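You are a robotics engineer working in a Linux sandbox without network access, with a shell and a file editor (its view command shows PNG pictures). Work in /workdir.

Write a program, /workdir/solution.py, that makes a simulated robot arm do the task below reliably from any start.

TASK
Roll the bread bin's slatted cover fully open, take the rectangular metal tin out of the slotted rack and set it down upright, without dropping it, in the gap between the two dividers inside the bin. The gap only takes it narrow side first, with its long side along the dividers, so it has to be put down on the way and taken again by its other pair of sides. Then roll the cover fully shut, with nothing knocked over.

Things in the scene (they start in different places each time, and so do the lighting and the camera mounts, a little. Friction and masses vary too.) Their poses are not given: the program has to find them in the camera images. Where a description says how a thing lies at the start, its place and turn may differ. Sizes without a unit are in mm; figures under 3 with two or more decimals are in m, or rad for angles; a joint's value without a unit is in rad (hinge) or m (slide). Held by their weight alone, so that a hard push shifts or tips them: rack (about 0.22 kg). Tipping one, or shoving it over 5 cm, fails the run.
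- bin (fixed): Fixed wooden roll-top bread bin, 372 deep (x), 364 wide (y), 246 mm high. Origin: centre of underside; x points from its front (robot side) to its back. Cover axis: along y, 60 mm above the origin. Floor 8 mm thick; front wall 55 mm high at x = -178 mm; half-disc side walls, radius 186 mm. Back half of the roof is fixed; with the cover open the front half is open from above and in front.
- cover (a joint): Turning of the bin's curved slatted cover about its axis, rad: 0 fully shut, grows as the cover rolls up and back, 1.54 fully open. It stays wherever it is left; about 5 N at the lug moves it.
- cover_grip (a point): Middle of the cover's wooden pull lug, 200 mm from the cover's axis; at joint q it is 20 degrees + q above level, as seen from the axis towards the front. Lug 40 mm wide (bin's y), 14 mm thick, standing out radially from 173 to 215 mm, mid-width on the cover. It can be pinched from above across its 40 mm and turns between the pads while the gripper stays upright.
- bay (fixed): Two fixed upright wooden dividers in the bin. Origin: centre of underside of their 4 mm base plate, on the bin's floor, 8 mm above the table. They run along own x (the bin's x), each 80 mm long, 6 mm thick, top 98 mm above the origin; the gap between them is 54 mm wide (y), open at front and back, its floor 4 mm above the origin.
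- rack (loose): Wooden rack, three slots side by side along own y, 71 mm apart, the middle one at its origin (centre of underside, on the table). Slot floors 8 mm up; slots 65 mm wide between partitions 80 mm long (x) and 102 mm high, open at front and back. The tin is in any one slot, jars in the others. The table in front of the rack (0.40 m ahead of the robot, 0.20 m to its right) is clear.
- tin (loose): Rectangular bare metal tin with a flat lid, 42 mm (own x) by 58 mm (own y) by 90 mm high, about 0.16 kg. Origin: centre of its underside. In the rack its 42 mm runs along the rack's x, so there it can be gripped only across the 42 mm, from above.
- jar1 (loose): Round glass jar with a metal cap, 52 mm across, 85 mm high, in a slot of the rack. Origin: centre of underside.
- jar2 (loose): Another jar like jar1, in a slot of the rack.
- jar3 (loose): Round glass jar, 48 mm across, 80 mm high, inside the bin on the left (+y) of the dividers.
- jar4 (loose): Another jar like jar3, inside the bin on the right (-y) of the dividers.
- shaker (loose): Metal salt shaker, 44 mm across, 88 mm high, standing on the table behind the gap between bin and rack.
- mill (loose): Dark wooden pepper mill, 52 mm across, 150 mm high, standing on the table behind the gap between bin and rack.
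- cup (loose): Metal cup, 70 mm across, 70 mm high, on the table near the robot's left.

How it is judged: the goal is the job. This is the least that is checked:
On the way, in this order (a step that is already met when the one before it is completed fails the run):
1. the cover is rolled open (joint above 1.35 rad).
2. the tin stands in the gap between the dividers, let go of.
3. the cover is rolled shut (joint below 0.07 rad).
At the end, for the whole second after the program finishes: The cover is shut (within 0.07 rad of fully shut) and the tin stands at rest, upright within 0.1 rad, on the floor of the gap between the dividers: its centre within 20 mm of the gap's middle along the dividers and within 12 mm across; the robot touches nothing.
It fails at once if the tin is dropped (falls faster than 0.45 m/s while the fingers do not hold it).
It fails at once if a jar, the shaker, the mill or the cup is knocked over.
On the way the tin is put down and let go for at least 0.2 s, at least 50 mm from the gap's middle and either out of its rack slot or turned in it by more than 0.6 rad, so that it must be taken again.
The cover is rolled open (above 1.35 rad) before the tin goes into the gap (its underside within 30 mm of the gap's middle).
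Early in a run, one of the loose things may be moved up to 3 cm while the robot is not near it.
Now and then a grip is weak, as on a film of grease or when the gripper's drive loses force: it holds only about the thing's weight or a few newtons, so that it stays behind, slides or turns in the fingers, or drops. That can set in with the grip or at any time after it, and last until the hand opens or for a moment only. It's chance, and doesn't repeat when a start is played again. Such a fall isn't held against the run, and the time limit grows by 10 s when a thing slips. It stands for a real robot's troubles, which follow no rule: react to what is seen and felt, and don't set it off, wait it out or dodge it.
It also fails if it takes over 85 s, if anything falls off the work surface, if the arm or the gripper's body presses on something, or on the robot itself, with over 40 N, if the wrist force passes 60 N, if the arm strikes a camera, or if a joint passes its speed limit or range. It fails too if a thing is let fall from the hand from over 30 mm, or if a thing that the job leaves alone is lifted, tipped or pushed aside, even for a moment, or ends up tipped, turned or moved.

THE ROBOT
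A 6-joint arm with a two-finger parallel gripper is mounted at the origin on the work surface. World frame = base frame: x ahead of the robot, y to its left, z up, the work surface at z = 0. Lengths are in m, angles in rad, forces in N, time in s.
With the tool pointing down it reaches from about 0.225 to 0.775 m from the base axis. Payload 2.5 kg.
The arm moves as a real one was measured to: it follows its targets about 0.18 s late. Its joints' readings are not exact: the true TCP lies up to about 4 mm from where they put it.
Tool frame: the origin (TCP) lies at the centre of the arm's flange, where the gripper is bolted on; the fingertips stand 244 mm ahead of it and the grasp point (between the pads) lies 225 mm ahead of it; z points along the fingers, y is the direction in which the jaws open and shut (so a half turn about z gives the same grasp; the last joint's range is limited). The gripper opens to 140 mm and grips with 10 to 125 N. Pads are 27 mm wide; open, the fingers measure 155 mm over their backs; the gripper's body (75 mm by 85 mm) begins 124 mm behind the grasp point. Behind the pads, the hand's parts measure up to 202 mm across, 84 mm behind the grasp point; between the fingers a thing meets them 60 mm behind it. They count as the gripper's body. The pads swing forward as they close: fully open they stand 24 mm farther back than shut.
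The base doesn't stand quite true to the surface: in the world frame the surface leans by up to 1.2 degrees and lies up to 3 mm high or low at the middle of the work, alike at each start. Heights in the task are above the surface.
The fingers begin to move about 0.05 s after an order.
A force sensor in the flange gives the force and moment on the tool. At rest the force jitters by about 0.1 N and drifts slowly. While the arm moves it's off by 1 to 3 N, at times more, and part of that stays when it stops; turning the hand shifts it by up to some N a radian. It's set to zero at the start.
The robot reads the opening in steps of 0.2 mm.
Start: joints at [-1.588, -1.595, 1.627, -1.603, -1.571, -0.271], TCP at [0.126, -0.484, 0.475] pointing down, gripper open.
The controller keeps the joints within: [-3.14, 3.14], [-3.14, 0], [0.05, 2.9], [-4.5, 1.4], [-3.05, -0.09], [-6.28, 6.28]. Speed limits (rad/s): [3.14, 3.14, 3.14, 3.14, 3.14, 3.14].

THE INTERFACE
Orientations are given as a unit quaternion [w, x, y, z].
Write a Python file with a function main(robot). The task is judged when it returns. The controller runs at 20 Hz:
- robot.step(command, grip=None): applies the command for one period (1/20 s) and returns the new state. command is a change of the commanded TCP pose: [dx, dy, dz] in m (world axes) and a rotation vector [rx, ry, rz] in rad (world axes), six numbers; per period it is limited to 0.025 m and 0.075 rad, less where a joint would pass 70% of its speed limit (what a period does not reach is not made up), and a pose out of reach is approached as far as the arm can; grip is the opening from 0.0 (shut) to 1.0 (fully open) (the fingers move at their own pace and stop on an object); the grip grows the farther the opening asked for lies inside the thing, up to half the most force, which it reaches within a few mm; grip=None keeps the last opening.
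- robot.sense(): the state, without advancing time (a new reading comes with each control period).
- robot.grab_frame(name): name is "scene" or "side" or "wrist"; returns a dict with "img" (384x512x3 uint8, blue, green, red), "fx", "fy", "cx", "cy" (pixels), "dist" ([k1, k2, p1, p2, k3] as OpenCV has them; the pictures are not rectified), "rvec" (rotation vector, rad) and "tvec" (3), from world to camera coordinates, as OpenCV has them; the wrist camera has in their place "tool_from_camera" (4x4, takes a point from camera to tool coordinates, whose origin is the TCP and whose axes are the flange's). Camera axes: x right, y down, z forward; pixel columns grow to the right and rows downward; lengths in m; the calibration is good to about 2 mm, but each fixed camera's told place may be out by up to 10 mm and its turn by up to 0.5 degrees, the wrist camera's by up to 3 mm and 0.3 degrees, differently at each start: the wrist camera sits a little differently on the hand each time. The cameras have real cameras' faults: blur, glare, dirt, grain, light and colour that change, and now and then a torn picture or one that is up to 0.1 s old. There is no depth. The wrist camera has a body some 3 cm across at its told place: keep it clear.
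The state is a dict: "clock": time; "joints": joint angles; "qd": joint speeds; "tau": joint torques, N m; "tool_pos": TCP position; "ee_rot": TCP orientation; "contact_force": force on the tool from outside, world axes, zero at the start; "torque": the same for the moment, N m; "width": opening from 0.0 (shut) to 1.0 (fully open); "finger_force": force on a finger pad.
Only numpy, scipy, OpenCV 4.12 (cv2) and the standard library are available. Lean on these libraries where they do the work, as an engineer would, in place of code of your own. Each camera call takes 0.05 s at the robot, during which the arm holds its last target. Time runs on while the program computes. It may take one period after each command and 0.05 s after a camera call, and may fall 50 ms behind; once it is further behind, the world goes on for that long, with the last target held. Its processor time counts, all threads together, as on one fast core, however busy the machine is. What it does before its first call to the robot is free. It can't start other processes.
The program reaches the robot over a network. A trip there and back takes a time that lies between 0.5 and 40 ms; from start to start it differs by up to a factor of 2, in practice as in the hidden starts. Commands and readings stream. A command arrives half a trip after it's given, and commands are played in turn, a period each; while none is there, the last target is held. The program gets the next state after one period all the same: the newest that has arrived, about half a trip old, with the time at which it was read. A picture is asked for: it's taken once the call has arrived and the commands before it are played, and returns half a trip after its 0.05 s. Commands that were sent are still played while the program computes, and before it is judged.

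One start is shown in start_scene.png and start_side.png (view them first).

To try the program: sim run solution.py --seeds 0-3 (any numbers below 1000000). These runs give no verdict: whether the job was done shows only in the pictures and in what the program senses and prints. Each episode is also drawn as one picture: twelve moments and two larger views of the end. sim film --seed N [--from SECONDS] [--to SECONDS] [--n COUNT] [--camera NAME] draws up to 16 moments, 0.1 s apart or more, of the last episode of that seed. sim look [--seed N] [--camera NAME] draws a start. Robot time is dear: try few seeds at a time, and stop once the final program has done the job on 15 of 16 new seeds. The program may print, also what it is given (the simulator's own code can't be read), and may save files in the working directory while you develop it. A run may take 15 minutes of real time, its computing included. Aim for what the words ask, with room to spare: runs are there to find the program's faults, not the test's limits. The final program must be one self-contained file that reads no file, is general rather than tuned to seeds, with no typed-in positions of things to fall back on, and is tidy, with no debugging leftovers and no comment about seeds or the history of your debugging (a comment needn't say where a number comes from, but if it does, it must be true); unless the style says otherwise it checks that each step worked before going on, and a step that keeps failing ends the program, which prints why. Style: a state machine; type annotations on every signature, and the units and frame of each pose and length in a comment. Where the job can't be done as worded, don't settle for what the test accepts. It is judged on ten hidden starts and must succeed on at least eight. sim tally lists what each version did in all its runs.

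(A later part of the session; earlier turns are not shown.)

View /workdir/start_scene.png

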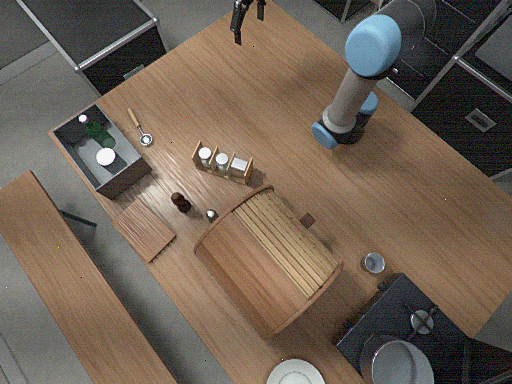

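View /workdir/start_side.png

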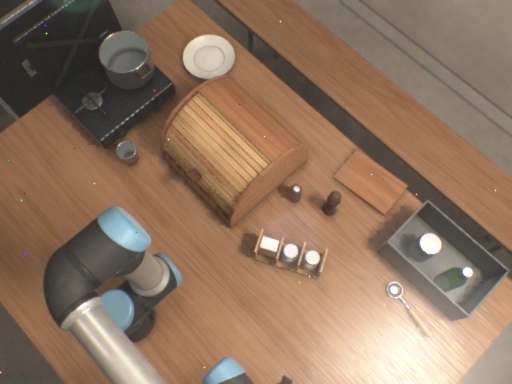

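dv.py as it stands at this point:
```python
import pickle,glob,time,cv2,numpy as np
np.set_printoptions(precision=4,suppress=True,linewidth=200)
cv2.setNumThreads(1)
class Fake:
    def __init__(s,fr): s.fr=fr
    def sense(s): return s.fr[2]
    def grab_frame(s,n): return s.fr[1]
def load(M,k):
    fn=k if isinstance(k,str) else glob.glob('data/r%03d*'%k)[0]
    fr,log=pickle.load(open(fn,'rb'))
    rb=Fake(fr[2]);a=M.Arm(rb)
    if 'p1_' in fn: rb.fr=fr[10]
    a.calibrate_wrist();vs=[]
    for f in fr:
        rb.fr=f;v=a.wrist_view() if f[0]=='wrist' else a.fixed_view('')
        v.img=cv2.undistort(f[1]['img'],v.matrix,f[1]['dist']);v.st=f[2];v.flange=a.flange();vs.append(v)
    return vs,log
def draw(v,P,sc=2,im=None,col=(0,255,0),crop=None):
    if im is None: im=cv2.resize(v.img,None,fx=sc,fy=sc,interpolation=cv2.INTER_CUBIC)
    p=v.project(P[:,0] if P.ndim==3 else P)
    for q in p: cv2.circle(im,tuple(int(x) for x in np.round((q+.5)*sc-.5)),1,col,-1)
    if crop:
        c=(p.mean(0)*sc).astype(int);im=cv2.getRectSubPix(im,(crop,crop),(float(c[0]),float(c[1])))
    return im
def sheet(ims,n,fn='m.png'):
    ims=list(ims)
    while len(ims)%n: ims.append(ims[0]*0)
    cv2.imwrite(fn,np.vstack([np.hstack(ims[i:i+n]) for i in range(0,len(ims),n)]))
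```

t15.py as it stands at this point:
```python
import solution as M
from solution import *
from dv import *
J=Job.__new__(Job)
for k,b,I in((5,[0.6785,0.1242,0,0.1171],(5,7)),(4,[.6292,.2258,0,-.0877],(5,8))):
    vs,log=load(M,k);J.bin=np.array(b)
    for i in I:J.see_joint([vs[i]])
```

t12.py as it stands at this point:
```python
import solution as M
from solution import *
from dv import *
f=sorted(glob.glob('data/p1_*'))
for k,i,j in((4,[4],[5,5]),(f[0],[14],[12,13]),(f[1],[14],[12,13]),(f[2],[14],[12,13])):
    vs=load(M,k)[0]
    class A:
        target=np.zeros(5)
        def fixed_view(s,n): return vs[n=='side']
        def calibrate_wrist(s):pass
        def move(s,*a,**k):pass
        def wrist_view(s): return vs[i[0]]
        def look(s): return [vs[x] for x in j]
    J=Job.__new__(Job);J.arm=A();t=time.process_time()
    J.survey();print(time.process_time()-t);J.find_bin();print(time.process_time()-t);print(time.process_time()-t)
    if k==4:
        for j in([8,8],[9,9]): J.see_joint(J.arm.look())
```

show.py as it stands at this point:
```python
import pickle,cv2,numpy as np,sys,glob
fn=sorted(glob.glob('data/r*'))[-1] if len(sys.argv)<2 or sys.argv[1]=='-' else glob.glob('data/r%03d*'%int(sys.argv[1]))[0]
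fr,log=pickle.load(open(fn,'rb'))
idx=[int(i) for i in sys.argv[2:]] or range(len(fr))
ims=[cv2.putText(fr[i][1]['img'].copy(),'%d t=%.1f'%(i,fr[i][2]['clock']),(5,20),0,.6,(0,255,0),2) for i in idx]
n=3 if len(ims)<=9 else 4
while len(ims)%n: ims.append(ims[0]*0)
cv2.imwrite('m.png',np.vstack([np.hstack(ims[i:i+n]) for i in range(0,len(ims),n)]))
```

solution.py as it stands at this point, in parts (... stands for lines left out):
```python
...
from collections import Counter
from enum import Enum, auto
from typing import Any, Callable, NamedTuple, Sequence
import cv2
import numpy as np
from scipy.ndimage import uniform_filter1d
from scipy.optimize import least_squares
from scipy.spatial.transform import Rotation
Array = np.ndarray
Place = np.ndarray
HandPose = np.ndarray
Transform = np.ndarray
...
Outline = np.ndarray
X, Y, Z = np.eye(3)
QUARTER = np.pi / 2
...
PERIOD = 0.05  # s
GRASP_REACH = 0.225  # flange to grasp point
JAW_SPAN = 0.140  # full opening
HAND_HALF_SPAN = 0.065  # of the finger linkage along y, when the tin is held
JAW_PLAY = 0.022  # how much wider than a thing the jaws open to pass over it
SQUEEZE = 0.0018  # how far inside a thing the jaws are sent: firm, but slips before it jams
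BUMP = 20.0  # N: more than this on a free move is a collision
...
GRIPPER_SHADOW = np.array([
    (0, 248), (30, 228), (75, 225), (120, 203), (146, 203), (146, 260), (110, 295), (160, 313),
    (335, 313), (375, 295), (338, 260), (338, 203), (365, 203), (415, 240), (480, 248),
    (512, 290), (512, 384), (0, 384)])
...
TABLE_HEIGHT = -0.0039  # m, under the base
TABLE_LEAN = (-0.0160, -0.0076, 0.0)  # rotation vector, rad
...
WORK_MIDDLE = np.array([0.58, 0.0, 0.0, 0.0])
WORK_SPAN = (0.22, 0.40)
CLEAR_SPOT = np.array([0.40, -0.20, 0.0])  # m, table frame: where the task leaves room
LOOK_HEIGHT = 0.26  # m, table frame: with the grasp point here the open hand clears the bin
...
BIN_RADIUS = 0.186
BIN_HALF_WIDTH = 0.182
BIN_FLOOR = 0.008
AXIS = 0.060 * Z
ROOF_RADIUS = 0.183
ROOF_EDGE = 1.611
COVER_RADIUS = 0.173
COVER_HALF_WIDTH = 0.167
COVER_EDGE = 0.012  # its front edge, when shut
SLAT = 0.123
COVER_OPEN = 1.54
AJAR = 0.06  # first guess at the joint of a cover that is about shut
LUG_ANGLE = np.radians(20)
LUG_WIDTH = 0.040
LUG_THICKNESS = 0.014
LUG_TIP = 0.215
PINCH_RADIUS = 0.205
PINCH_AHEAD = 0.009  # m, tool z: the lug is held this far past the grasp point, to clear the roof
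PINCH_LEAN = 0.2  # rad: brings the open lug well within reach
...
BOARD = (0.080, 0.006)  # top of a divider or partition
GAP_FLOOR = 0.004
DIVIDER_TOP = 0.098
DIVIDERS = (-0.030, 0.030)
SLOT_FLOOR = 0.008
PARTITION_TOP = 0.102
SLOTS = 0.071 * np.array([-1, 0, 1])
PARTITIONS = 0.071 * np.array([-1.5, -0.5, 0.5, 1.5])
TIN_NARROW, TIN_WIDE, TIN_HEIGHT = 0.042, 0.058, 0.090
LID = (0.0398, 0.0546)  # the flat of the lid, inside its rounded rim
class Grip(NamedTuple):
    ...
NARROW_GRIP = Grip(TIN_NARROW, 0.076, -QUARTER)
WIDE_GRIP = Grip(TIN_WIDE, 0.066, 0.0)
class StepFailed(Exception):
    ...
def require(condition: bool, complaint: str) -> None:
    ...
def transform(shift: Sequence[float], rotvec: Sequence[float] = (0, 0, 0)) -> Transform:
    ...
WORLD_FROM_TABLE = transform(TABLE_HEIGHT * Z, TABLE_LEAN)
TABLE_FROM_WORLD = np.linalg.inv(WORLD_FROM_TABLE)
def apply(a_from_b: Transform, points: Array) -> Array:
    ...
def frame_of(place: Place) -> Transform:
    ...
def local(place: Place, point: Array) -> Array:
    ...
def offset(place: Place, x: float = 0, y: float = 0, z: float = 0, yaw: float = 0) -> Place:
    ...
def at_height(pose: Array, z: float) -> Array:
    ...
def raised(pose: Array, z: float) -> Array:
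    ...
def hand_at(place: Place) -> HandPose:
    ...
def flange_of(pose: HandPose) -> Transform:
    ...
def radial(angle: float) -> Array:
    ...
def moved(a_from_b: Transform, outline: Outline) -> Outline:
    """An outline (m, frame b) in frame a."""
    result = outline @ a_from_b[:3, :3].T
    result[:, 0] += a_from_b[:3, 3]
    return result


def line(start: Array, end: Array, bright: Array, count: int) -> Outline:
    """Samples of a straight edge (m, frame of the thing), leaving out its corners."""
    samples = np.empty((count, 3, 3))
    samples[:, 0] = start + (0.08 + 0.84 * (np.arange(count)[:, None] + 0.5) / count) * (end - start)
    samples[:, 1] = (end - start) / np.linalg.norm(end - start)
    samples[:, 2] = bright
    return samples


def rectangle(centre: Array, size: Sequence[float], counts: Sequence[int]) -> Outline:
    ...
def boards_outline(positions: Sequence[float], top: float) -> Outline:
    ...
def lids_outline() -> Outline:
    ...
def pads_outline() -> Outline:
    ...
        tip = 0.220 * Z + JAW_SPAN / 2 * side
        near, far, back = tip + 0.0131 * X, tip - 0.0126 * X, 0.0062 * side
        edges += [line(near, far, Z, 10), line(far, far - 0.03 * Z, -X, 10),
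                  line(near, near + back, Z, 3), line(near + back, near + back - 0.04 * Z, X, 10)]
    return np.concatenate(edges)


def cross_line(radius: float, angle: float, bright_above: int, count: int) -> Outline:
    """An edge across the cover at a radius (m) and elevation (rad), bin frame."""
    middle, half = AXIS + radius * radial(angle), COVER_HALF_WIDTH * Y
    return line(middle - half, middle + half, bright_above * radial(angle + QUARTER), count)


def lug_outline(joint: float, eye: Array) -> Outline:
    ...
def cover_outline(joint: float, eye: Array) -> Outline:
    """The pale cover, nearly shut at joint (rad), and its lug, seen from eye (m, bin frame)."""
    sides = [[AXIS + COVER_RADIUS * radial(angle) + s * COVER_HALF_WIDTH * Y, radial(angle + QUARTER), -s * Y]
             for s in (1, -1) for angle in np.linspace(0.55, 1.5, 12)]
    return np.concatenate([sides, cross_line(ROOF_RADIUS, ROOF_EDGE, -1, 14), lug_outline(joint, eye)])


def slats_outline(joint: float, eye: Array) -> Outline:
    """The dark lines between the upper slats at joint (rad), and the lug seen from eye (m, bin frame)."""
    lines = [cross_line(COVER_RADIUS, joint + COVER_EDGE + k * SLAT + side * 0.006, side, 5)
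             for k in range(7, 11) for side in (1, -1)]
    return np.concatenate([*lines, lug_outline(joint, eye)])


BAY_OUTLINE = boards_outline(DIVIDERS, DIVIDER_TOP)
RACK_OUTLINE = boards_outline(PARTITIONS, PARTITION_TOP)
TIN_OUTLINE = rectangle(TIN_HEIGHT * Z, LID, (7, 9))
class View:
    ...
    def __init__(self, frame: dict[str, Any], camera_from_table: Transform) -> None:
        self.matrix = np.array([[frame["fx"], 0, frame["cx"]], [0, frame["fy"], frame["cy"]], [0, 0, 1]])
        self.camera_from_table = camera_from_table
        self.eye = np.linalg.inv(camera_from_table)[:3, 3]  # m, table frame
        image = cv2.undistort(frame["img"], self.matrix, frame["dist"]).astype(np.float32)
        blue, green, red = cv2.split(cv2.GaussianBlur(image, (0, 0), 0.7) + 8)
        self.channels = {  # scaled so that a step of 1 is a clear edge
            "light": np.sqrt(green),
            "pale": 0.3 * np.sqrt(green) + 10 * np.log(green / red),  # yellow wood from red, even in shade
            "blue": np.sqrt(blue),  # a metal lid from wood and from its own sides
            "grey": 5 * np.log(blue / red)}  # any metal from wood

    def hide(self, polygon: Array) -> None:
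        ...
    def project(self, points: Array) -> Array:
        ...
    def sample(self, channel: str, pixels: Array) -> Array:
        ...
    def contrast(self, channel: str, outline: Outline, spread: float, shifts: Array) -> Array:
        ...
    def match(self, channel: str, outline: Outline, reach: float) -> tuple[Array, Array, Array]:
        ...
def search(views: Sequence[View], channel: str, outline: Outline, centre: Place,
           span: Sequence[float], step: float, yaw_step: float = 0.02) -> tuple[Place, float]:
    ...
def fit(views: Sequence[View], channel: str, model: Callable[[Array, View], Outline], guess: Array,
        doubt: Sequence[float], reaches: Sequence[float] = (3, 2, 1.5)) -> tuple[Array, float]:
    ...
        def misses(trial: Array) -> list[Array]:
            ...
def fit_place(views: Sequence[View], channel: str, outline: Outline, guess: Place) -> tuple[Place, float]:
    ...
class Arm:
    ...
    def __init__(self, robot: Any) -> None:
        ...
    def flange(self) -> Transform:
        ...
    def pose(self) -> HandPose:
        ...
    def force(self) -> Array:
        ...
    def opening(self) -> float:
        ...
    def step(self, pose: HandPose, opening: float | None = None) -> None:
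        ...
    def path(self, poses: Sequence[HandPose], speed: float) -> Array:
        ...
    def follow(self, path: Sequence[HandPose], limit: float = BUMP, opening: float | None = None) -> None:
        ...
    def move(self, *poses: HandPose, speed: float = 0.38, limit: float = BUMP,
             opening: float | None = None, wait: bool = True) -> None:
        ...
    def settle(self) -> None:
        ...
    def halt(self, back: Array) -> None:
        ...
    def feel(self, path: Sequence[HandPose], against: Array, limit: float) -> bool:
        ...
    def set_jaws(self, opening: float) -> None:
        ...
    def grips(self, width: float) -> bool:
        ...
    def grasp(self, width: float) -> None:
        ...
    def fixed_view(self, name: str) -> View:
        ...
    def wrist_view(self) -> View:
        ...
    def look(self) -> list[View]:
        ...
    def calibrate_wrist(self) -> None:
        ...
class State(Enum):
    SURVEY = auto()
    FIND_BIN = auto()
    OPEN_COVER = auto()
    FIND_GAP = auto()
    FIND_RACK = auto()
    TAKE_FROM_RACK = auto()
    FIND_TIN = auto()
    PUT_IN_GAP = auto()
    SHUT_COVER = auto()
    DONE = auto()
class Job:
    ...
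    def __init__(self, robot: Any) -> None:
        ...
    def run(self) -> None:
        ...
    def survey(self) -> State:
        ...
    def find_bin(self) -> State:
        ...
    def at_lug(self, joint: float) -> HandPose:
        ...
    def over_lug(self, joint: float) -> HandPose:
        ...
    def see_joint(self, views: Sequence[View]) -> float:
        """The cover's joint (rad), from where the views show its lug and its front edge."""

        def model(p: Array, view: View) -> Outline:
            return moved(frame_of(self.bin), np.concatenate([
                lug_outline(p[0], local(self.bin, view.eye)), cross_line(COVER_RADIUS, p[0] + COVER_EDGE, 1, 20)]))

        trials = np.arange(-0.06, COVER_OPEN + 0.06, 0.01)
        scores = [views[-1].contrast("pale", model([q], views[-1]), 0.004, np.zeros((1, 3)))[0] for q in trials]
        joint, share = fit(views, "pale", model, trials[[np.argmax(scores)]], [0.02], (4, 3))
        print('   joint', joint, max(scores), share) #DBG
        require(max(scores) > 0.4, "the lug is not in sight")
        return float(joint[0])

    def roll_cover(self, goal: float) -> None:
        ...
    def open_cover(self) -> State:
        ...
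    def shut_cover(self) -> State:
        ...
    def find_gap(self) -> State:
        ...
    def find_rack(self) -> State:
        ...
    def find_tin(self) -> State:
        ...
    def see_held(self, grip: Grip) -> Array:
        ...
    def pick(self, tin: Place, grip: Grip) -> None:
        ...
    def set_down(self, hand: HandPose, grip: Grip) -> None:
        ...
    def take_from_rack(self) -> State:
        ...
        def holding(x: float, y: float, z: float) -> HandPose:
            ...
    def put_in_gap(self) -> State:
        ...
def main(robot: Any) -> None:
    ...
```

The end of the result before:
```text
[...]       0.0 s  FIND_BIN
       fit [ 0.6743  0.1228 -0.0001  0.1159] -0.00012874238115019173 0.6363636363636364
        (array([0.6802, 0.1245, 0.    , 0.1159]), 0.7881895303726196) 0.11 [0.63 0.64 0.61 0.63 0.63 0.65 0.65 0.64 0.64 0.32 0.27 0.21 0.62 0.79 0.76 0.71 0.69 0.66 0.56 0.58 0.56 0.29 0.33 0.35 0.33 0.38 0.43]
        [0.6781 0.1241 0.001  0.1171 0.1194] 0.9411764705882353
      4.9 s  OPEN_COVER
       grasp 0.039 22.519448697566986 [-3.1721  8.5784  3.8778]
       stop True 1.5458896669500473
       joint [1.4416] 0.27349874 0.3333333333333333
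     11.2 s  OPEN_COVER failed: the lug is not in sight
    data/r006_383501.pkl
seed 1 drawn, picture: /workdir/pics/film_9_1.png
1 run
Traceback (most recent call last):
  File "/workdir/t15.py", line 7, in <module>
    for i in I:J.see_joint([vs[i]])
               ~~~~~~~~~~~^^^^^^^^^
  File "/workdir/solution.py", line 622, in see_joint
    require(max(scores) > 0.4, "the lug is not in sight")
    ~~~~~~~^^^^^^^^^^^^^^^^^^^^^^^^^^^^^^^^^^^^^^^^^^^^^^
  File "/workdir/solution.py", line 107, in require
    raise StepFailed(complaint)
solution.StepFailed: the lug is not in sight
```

```bash
cd /workdir; cat > t15.py <<'E'
import solution as M
from solution import *
from dv import *
f=sorted(glob.glob('data/p1_*'))
for k,b,I in((5,[0.6785,0.1242,0,0.1171],(5,7)),(4,[.6292,.2258,0,-.0877],(5,8,9)),(f[0],[.6462,.1369,0,-.0885],(12,)),(f[2],[.6537,.1823,0,-.041],(12,))):
    vs,log=load(M,k);b=np.array(b)
    for i in I:
        v=vs[i];v.channels['red']=np.sqrt(cv2.GaussianBlur(v.img[...,2].astype(np.float32),(0,0),.7)+8)+0*v.channels['light']
        tr=np.arange(-.06,1.6,.005)
        for ch in('light','red'):
          for sp in(.003,.005):
            A=np.array([[v.contrast(ch,moved(frame_of(b),o),sp,np.zeros((1,3)))[0] for o in(lug_outline(q,local(b,v.eye)),cross_line(.173,q+.012,1,20))] for q in tr])
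            s=A@[.65,.35];j=s.argmax();print(i,ch,sp,'%.3f %.2f'%(tr[j],s[j]),A[j],'second %.2f'%s[abs(tr-tr[j])>.1].max(), tr[s>s[j]-.05][[0,-1]])
E
python3 t15.py
```

```text
   mount [-2.8837  1.8138 -1.1327 -0.1724 -1.4094 -3.7088] 1.0
5 light 0.003 0.480 0.67 [0.5718 0.8432] second 0.64 [0.48  0.625]
5 light 0.005 0.165 0.73 [0.9857 0.2573] second 0.65 [0.16  0.165]
5 red 0.003 0.625 0.67 [0.602  0.7998] second 0.65 [0.48  0.625]
5 red 0.005 0.165 0.73 [0.9853 0.2451] second 0.69 [0.16  0.625]
7 light 0.003 1.515 0.35 [0.1178 0.7724] second 0.29 [1.515 1.515]
7 light 0.005 1.545 0.36 [0.2139 0.6184] second 0.25 [1.445 1.545]
7 red 0.003 1.520 0.54 [0.4093 0.7766] second 0.25 [1.515 1.535]
7 red 0.005 1.530 0.65 [0.6168 0.7131] second 0.24 [1.515 1.545]
   mount [ 0.0495  2.5165 -0.5639  0.413  -0.6526  2.3672] 1.0
5 light 0.003 0.040 0.60 [0.927  0.0068] second 0.58 [0.025 0.695]
5 light 0.005 -0.005 0.60 [0.8789 0.0856] second 0.57 [-0.01   0.675]
5 red 0.003 0.695 0.61 [0.538 0.74 ] second 0.61 [0.025 0.695]
5 red 0.005 -0.005 0.60 [0.8751 0.0792] second 0.55 [-0.01   0.675]
8 light 0.003 1.470 0.78 [0.7464 0.8472] second 0.17 [1.465 1.475]
8 light 0.005 1.475 0.77 [0.7568 0.7994] second 0.19 [1.455 1.485]
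8 red 0.003 1.470 0.81 [0.7831 0.8476] second 0.17 [1.465 1.475]
8 red 0.005 1.475 0.82 [0.8344 0.7996] second 0.19 [1.45  1.485]
9 light 0.003 1.460 0.93 [0.8987 0.9999] second 0.43 [1.45  1.465]
9 light 0.005 1.455 0.94 [0.9072 0.9999] second 0.37 [1.44  1.455]
9 red 0.003 1.460 0.96 [0.9457 0.9993] second 0.43 [1.44  1.465]
9 red 0.005 1.455 0.97 [0.9533 0.9994] second 0.43 [1.435 1.455]
   mount [-1.1036 -0.132   0.7682 -0.6995  0.1635 -0.2786] 0.9393939393939394
12 light 0.003 0.760 0.75 [0.6165 0.9932] second 0.66 [0.755 0.77 ]
12 light 0.005 0.660 0.68 [0.5528 0.9204] second 0.68 [-0.06  0.78]
12 red 0.003 0.760 0.74 [0.6113 0.9895] second 0.66 [0.755 0.77 ]
12 red 0.005 0.660 0.69 [0.5614 0.9216] second 0.67 [-0.06  0.78]
   mount [-0.3627 -1.6452 -1.0209  0.1331 -0.1225  3.2643] 0.8484848484848485
12 light 0.003 0.745 0.67 [0.5572 0.8871] second 0.63 [0.115 0.745]
12 light 0.005 0.100 0.64 [ 0.9943 -0.0196] second 0.56 [0.065 0.19 ]
12 red 0.003 0.745 0.67 [0.5568 0.8894] second 0.63 [0.12  0.745]
12 red 0.005 0.100 0.64 [ 0.9923 -0.0285] second 0.55 [0.065 0.19 ]
```

```bash
cd /workdir; cat > t15.py <<'E'
import solution as M
from solution import *
from dv import *
f=sorted(glob.glob('data/p1_*'))
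for k,b,I in((5,[0.6785,0.1242,0,0.1171],(5,7)),(4,[.6292,.2258,0,-.0877],(5,8,9)),(f[0],[.6462,.1369,0,-.0885],(12,)),(f[2],[.6537,.1823,0,-.041],(12,))):
    vs,log=load(M,k);b=np.array(b)
    for i in I:
        v=vs[i];v.channels['red']=np.sqrt(cv2.morphologyEx(cv2.GaussianBlur(v.img[...,2].astype(np.float32),(0,0),.7),cv2.MORPH_CLOSE,np.ones((7,7)))+8)+0*v.channels['light']
        tr=np.arange(-.06,1.6,.005)
        def edge(q):
            e=cross_line(.173,q+.012,1,16);e[:,2]=X;return e
        for ch in('red',):
          for sp in(.003,.005):
            mod=lambda p,v:moved(frame_of(b),np.r_[lug_outline(p[0],local(b,v.eye)),edge(p[0])])
            s=np.array([v.contrast(ch,mod([q],v),sp,np.zeros((1,3)))[0] for q in tr])
            j=s.argmax();print(i,ch,sp,'%.3f %.2f'%(tr[j],s[j]),'second %.2f'%s[abs(tr-tr[j])>.12].max(), tr[s>s[j]-.05][[0,-1]],fit([v],ch,mod,tr[[j]],[.03],(5,3)))
E
python3 t15.py
```

```text
   mount [-2.8837  1.8138 -1.1327 -0.1724 -1.4094 -3.7088] 1.0
5 red 0.003 0.100 0.83 second 0.44 [0.085 0.14 ] (array([0.118]), 0.5681818181818182)
5 red 0.005 0.160 0.90 second 0.47 [0.095 0.17 ] (array([0.1181]), 0.5681818181818182)
7 red 0.003 1.520 0.53 second 0.20 [1.51  1.525] (array([1.5195]), 0.25)
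7 red 0.005 1.520 0.62 second 0.18 [1.51 1.53] (array([1.5195]), 0.25)
   mount [ 0.0495  2.5165 -0.5639  0.413  -0.6526  2.3672] 1.0
5 red 0.003 0.090 0.65 second 0.42 [0.02  0.125] (array([0.0674]), 0.5909090909090909)
5 red 0.005 0.115 0.74 second 0.65 [0.01 0.13] (array([0.0674]), 0.5681818181818182)
8 red 0.003 1.470 0.81 second 0.17 [1.465 1.475] (array([1.4622]), 0.5454545454545454)
8 red 0.005 1.480 0.82 second 0.19 [1.455 1.485] (array([1.4622]), 0.5454545454545454)
9 red 0.003 1.460 0.96 second 0.40 [1.44  1.465] (array([1.4539]), 0.7954545454545454)
9 red 0.005 1.455 0.97 second 0.33 [1.435 1.455] (array([1.454]), 0.7954545454545454)
   mount [-1.1036 -0.132   0.7682 -0.6995  0.1635 -0.2786] 0.9393939393939394
12 red 0.003 0.040 0.82 second 0.43 [-0.015  0.07 ] (array([0.0272]), 0.6590909090909091)
12 red 0.005 -0.010 0.86 second 0.83 [-0.06   0.125] (array([0.0266]), 0.6363636363636364)
   mount [-0.3627 -1.6452 -1.0209  0.1331 -0.1225  3.2643] 0.8484848484848485
12 red 0.003 0.120 0.75 second 0.25 [0.095 0.15 ] (array([0.1219]), 0.5681818181818182)
12 red 0.005 0.120 0.79 second 0.46 [0.07  0.185] (array([0.1219]), 0.5681818181818182)
```

```bash
cd /workdir; python3 - <<'E'
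s=open('solution.py').read()
s=s.replace('''            return moved(frame_of(self.bin), np.concatenate([
                lug_outline(p[0], local(self.bin, view.eye)), cross_line(COVER_RADIUS, p[0] + COVER_EDGE, 1, 20)]))
''','''            edge = cross_line(COVER_RADIUS, p[0] + COVER_EDGE, X, 16)
            return moved(frame_of(self.bin), np.concatenate([edge, lug_outline(p[0], local(self.bin, view.eye))]))
''').replace('views[-1].contrast("pale", model([q], views[-1]), 0.004','views[-1].contrast("solid", model([q], views[-1]), 0.0035').replace('fit(views, "pale", model, trials[[np.argmax(scores)]], [0.02], (4, 3))','fit(views, "solid", model, trials[[np.argmax(scores)]], [0.03], (5, 3))')
s=s.replace("require(max(scores) > 0.4,","require(max(scores) > 0.3,")
s=s.replace("bright_above: int, count","bright: Array, count").replace("bright_above * radial(angle + QUARTER), count","bright, count").replace("ROOF_EDGE, -1, 14","ROOF_EDGE, -X, 14").replace("side * 0.006, side, 5","side * 0.006, side * X, 5")
s=s.replace('''            "blue": np.sqrt(blue), ''','''            "solid": np.sqrt(cv2.morphologyEx(red, cv2.MORPH_CLOSE, np.ones((7, 7)))),  # no thin dark lines
            "blue": np.sqrt(blue), ''')
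open('solution.py','w').write(s)
E
sed -i 's/\[0.6785/[0.6785/' t12.py; python3 t12.py | grep -A1 -E "joint|array" | cut -c1-90; cat solution.py rec.py > dev.py; sim run dev.py --seeds 1
```

```text
    (array([ 0.6288,  0.2262,  0.    , -0.0873]), 0.9340305924415588) 0.06999999999999999 
    [ 0.6292  0.2258  0.0006 -0.0877  0.0707] 0.9705882352941176
--
   joint [1.4625] 0.79369617 0.5454545454545454
   joint [1.4541] 0.95945793 0.8181818181818182
   mount [-1.1036 -0.132   0.7682 -0.6995  0.1635 -0.2786] 0.9393939393939394
--
    (array([ 0.6454,  0.1371,  0.    , -0.0888]), 0.911573052406311) 0.02 [0.59 0.71 0.88 
    [ 0.6462  0.1369  0.0029 -0.0885  0.0119] 0.8529411764705882
--
    (array([0.6818, 0.1248, 0.    , 0.1207]), 0.7793502807617188) 0.11 [0.49 0.55 0.56 0.5
    [0.6806 0.1244 0.0038 0.116  0.1077] 0.7794117647058824
--
    (array([ 0.6533,  0.1815,  0.    , -0.0476]), 0.7806122303009033) 0.12000000000000001 
    [ 0.6537  0.1823  0.0026 -0.041   0.1124] 0.9117647058823529
seed 1: ran (39.36 s, 0.47 s of it while the program computed)
  peaks (forces smoothed over 0.04 s; joint_speed as a share of its limit): {'wrist_N': 33.67, 'joint_speed': 0.61}
  printed:
      0.0 s  SURVEY
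       mount [-2.9922  1.8019 -1.1368 -0.0361 -1.0546 -4.1682] 1.0
        [0.676 0.12  0.    0.1  ] 0.7804019451141357 [ 0.588 -0.248  0.    -0.2  ] 0.7686729431152344
      0.0 s  FIND_BIN
       fit [ 0.6743  0.1228 -0.0001  0.116 ] -0.00014015632568324318 0.6363636363636364
        (array([0.6802, 0.1245, 0.    , 0.116 ]), 0.786369800567627) 0.11 [0.63 0.63 0.6  0.63 0.63 0.64 0.65 0.63 0.64 0.32 0.27 0.21 0.63 0.79 0.77 0.71 0.69 0.65 0.56 0.58 0.56 0.29 0.32 0.34 0.33 0.38 0.42]
        [0.6781 0.1241 0.0009 0.1169 0.1194] 0.9264705882352942
      4.9 s  OPEN_COVER
       grasp 0.039 22.525620460510254 [-2.8143  8.3635  3.4273]
       stop True 1.5458563142441668
       joint [1.52] 0.5695824 0.25
     11.2 s  FIND_GAP
       fit [0.5876 0.1077 0.0077 0.1108] -0.0003109001244627936 1.0
       bay 0.9720924496650696 [-0.0918 -0.0057  0.008 ]
     13.1 s  FIND_RACK
       fit [ 0.5838 -0.2453 -0.002  -0.2173] -0.0019605336214130473 0.95
       fit [ 0.599  -0.1766  0.0072 -0.1999] -0.0008323582419384945 1.0
       rack 0.9304585456848145 [0.510608434677124, 0.6874463558197021, 0.9991391897201538] [-0.      0.0703  0.008 ]
     14.9 s  TAKE_FROM_RACK
       grasp 0.04134 28.816077411174774 [-2.6927 -0.371   3.1573]
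       held [-0.0034  0.0002  0.0065 -0.0442] 0.84375
       room 0.06088789508106529
       held [-0.0037  0.0001  0.0063 -0.0618] 0.78125
       held [-0.0044  0.0001  0.0081 -0.0715] 0.84375
       landed True 0.00030361334467815526
     21.1 s  FIND_TIN
       tin 0.9996494650840759 [ 0.4    -0.2     0.     -0.2173]
       fit [ 0.3988 -0.1986 -0.0059 -0.1847] -0.005889061551119112 1.0
     23.2 s  PUT_IN_GAP
       grasp 0.05733 30.13643004662299 [2.2552 6.3535 4.3852]
       held [-0.0003 -0.0004  0.0073  0.0295] 0.9375
       held [-0.0003 -0.0003  0.007   0.025 ] 0.9375
       held [0.0024 0.0001 0.0044 0.0816] 0.90625
       landed True 0.0008967678122430572
       fit [ 0.588   0.1064  0.0107 -1.4573] -0.001334740402563591 1.0
       placed 0.9961476922035217 [ 0.0003 -0.0014  0.004 ] -0.00335425635160691
     32.1 s  SHUT_COVER
       grasp 0.039 20.44572740793228 [-1.114   0.4102  4.6355]
     37.0 s  SHUT_COVER failed: the hand met a force of 31 N
    data/r007_383501.pkl
seed 1 drawn, picture: /workdir/pics/film_10_1.png
1 run
```

```bash
cd /workdir; python3 show.py - 9 11 13 14 15 16 18 19 20 21 22 25; cat > lg.py <<'E'
import sys
import solution as M
from dv import *
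fn=sorted(glob.glob('data/r*'))[-1] if sys.argv[1]=='-' else glob.glob('data/r%03d*'%int(sys.argv[1]))[0]
fr,log=pickle.load(open(fn,'rb'));rb=Fake(fr[0]);a=M.Arm(rb)
for c,g,s in log[::int(sys.argv[4]) if len(sys.argv)>4 else 1]:
    a.state=s
    if float(sys.argv[2])<s['clock']<float(sys.argv[3]): print('%.2f'%s['clock'],a.pose(),a.force().round(1),round(s['finger_force'],1),round(s['width']*140,1),np.round(s['torque'],2))
E
python3 lg.py - 34.3 37.5 2
```

View /workdir/m.png

```text
34.35 [0.7363 0.1309 0.293  0.1168 0.2003] [1.4 6.3 1.4] 0.0 62.0 [-0.01  0.33  0.12]
34.45 [0.7363 0.1309 0.282  0.1169 0.1999] [1.1 7.  1.1] 0.0 62.0 [0.01 0.37 0.11]
34.55 [0.7362 0.1309 0.2731 0.1169 0.1995] [0.9 7.7 1.3] 0.0 62.0 [0.   0.36 0.13]
34.65 [0.7361 0.1309 0.2679 0.1169 0.1994] [1.  6.9 1.4] 0.0 62.0 [-0.    0.36  0.12]
34.75 [0.7361 0.1309 0.2659 0.1169 0.1997] [0.6 6.6 0.4] 0.0 62.0 [0.01 0.38 0.1 ]
34.85 [0.7361 0.1309 0.2651 0.1169 0.1998] [1.3 7.  0.9] 0.0 62.0 [-0.01  0.36  0.13]
34.95 [0.7361 0.1309 0.2649 0.1169 0.1999] [1.3 6.6 1.1] 0.0 62.0 [0.01 0.35 0.12]
35.05 [0.7362 0.1306 0.2649 0.1166 0.2001] [ -1.6 -10.2   9. ] 9.3 40.4 [-6.01  0.75 -1.2 ]
35.15 [0.7362 0.1297 0.2652 0.1157 0.2003] [-1.   0.3  4.5] 20.4 39.0 [-2.26  0.77 -0.35]
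35.25 [0.7362 0.1297 0.2652 0.1156 0.2003] [-1.2  0.5  4.7] 20.4 39.0 [-2.25  0.75 -0.35]
35.35 [0.7358 0.1296 0.2653 0.1157 0.2011] [6.9 1.2 0.9] 20.3 39.0 [-1.9  -1.63 -0.3 ]
35.45 [0.7321 0.1292 0.2663 0.1157 0.2017] [8.  1.7 1.4] 20.3 39.0 [-1.73 -2.35 -0.23]
35.55 [0.7239 0.1283 0.2684 0.1158 0.2022] [8.9 2.1 1.6] 20.4 39.0 [-1.63 -2.45 -0.21]
35.65 [0.7124 0.127  0.2709 0.1158 0.2026] [8.  2.2 3. ] 20.5 39.0 [-1.53 -2.4  -0.2 ]
35.75 [0.6994 0.1256 0.2729 0.1159 0.203 ] [8.7 2.1 4.1] 20.6 39.0 [-1.4  -2.39 -0.17]
35.85 [0.6859 0.124  0.2742 0.116  0.2034] [8.3 3.7 5.3] 20.8 39.0 [-1.25 -2.39 -0.16]
35.95 [0.6722 0.1225 0.2745 0.1161 0.2039] [6.9 3.7 8.4] 21.0 39.0 [-1.09 -2.36 -0.11]
36.05 [0.6585 0.121  0.2739 0.1162 0.2045] [6.8 4.2 9.2] 21.2 39.0 [-0.94 -2.29 -0.09]
36.15 [0.6448 0.1195 0.2724 0.1163 0.2051] [ 4.8  4.6 11.5] 21.5 39.0 [-0.79 -2.14 -0.06]
36.25 [0.6313 0.118  0.27   0.1164 0.2056] [ 3.5  4.9 15.1] 21.9 39.0 [-0.64 -1.91 -0.04]
36.35 [0.618  0.1165 0.2666 0.1165 0.2062] [ 3.3  5.2 18.6] 22.4 39.0 [-0.51 -1.54  0.01]
36.45 [0.6049 0.115  0.2623 0.1166 0.2067] [-0.6  5.5 22.7] 22.9 39.0 [-0.38 -1.01  0.03]
36.55 [0.5921 0.1136 0.257  0.1167 0.2069] [-3.   5.9 24.7] 23.4 39.0 [-0.29 -0.24  0.05]
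36.65 [0.5797 0.1122 0.2509 0.1168 0.2069] [-7.   5.9 28.3] 24.0 39.0 [-0.21  0.62  0.08]
36.75 [0.5676 0.1109 0.2437 0.1169 0.2066] [-9.7  6.2 29.9] 24.6 39.0 [-0.15  1.6   0.12]
36.85 [0.556  0.1096 0.2356 0.117  0.2059] [-13.7   6.3  30.3] 25.2 39.0 [-0.12  2.59  0.13]
36.95 [0.545  0.1084 0.2266 0.117  0.205 ] [-16.1   6.   31. ] 25.6 39.0 [-0.1   3.43  0.16]
37.05 [0.5368 0.1075 0.2193 0.117  0.2028] [-10.1   4.3  14. ] 24.7 39.0 [-0.64  2.17  0.01]
37.25 [0.5413 0.1081 0.2238 0.1167 0.2017] [ 11.5   6.3 -19.4] 21.5 39.0 [-0.56 -1.54 -0.09]
37.45 [0.5424 0.1082 0.2248 0.1166 0.2012] [ 14.3   6.5 -23.2] 21.4 39.0 [-0.67 -2.05 -0.15]
```

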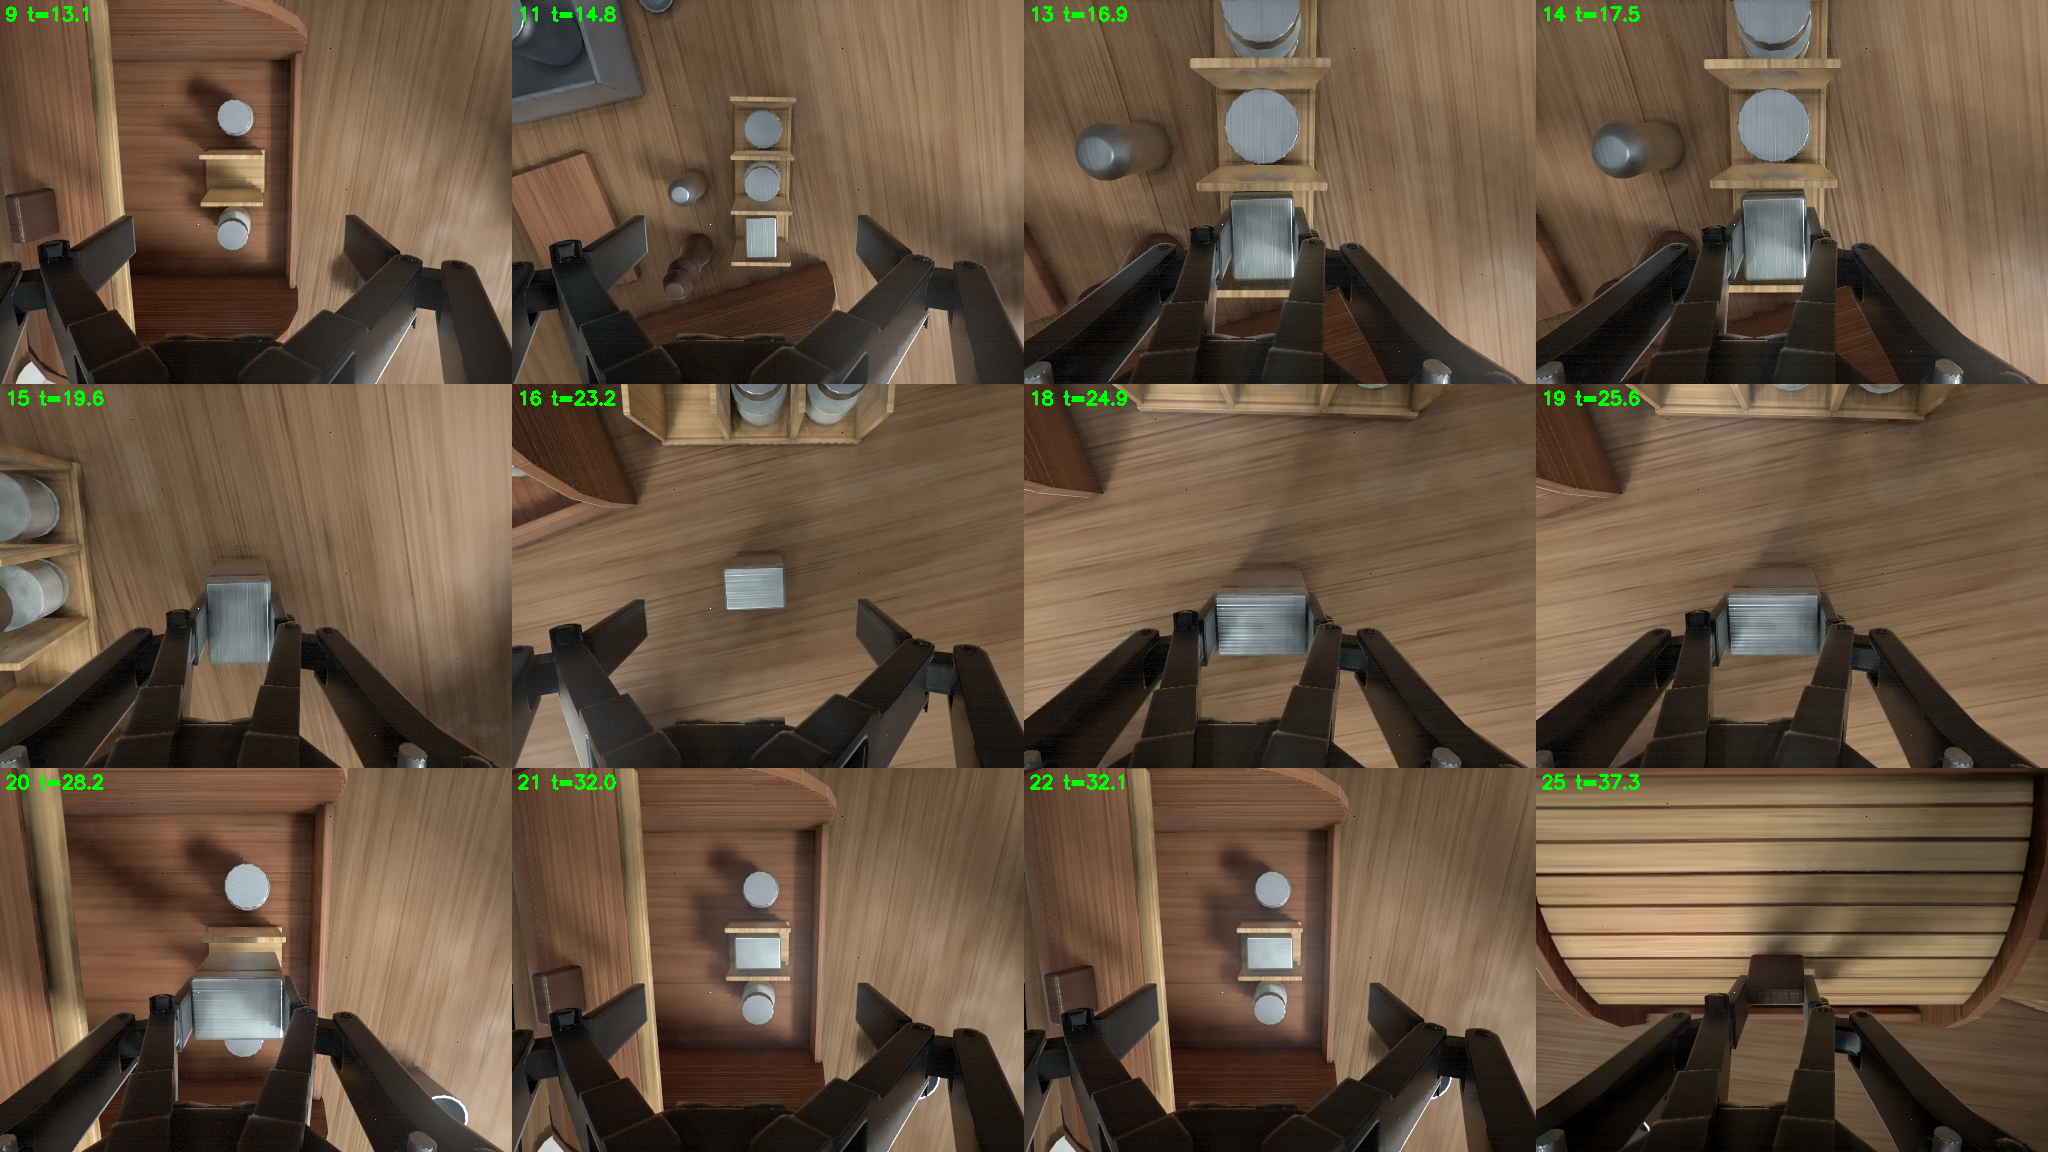

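```bash
cd /workdir; cat > t16.py <<'E'
import solution as M
from solution import *
from dv import *
vs,log=load(M,7);ims=[]
for i,g in((13,NARROW_GRIP),(14,NARROW_GRIP),(15,NARROW_GRIP),(18,WIDE_GRIP),(19,WIDE_GRIP),(20,WIDE_GRIP)):
    v=vs[i];tool=v.flange@transform(GRASP_REACH*Z)
    mod=lambda p,_:moved(tool@transform(p[:3])@transform((0,0,0),np.pi*X)@transform(-g.height*Z,-g.yaw*Z),rectangle(.09*Z,p[3:],(7,9)))
    print(fit([v],'blue',mod,np.r_[0,0,0,LID],(.004,.001,1e-5,.004,.004),(6,3,1.5)))
    p,sh=fit([v],'blue',mod,np.r_[0,0,0,.0385,.0535],(.004,.001,.01,1e-5,1e-5),(6,3,1.5));print('   ',p,sh)
    ims.append(draw(v,mod(p,0),4,crop=560))
sheet(ims,3)
E
python3 t16.py
```

View /workdir/m.png

```text
   mount [-2.8837  1.8138 -1.1327 -0.1724 -1.4094 -3.7088] 1.0
(array([-0.0006,  0.0004,  0.    ,  0.0382,  0.0536]), 0.90625)
    [-0.0006  0.0005 -0.      0.0385  0.0535] 0.8125
(array([-0.0007,  0.0004,  0.    ,  0.0381,  0.054 ]), 0.9375)
    [-0.0004  0.0005 -0.0009  0.0385  0.0535] 0.78125
(array([-0.0007,  0.0004,  0.    ,  0.0375,  0.0538]), 0.90625)
    [-0.0009  0.0005  0.0006  0.0385  0.0535] 0.78125
(array([0.0018, 0.    , 0.    , 0.0378, 0.0525]), 0.96875)
    [ 0.0005 -0.0001  0.0035  0.0385  0.0535] 0.9375
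(array([0.0017, 0.0001, 0.    , 0.0379, 0.0525]), 0.96875)
    [ 0.0006 -0.0001  0.0032  0.0385  0.0535] 0.96875
(array([0.0023, 0.0004, 0.    , 0.0374, 0.0533]), 0.90625)
    [0.0016 0.0004 0.0009 0.0385 0.0535] 0.8125
```

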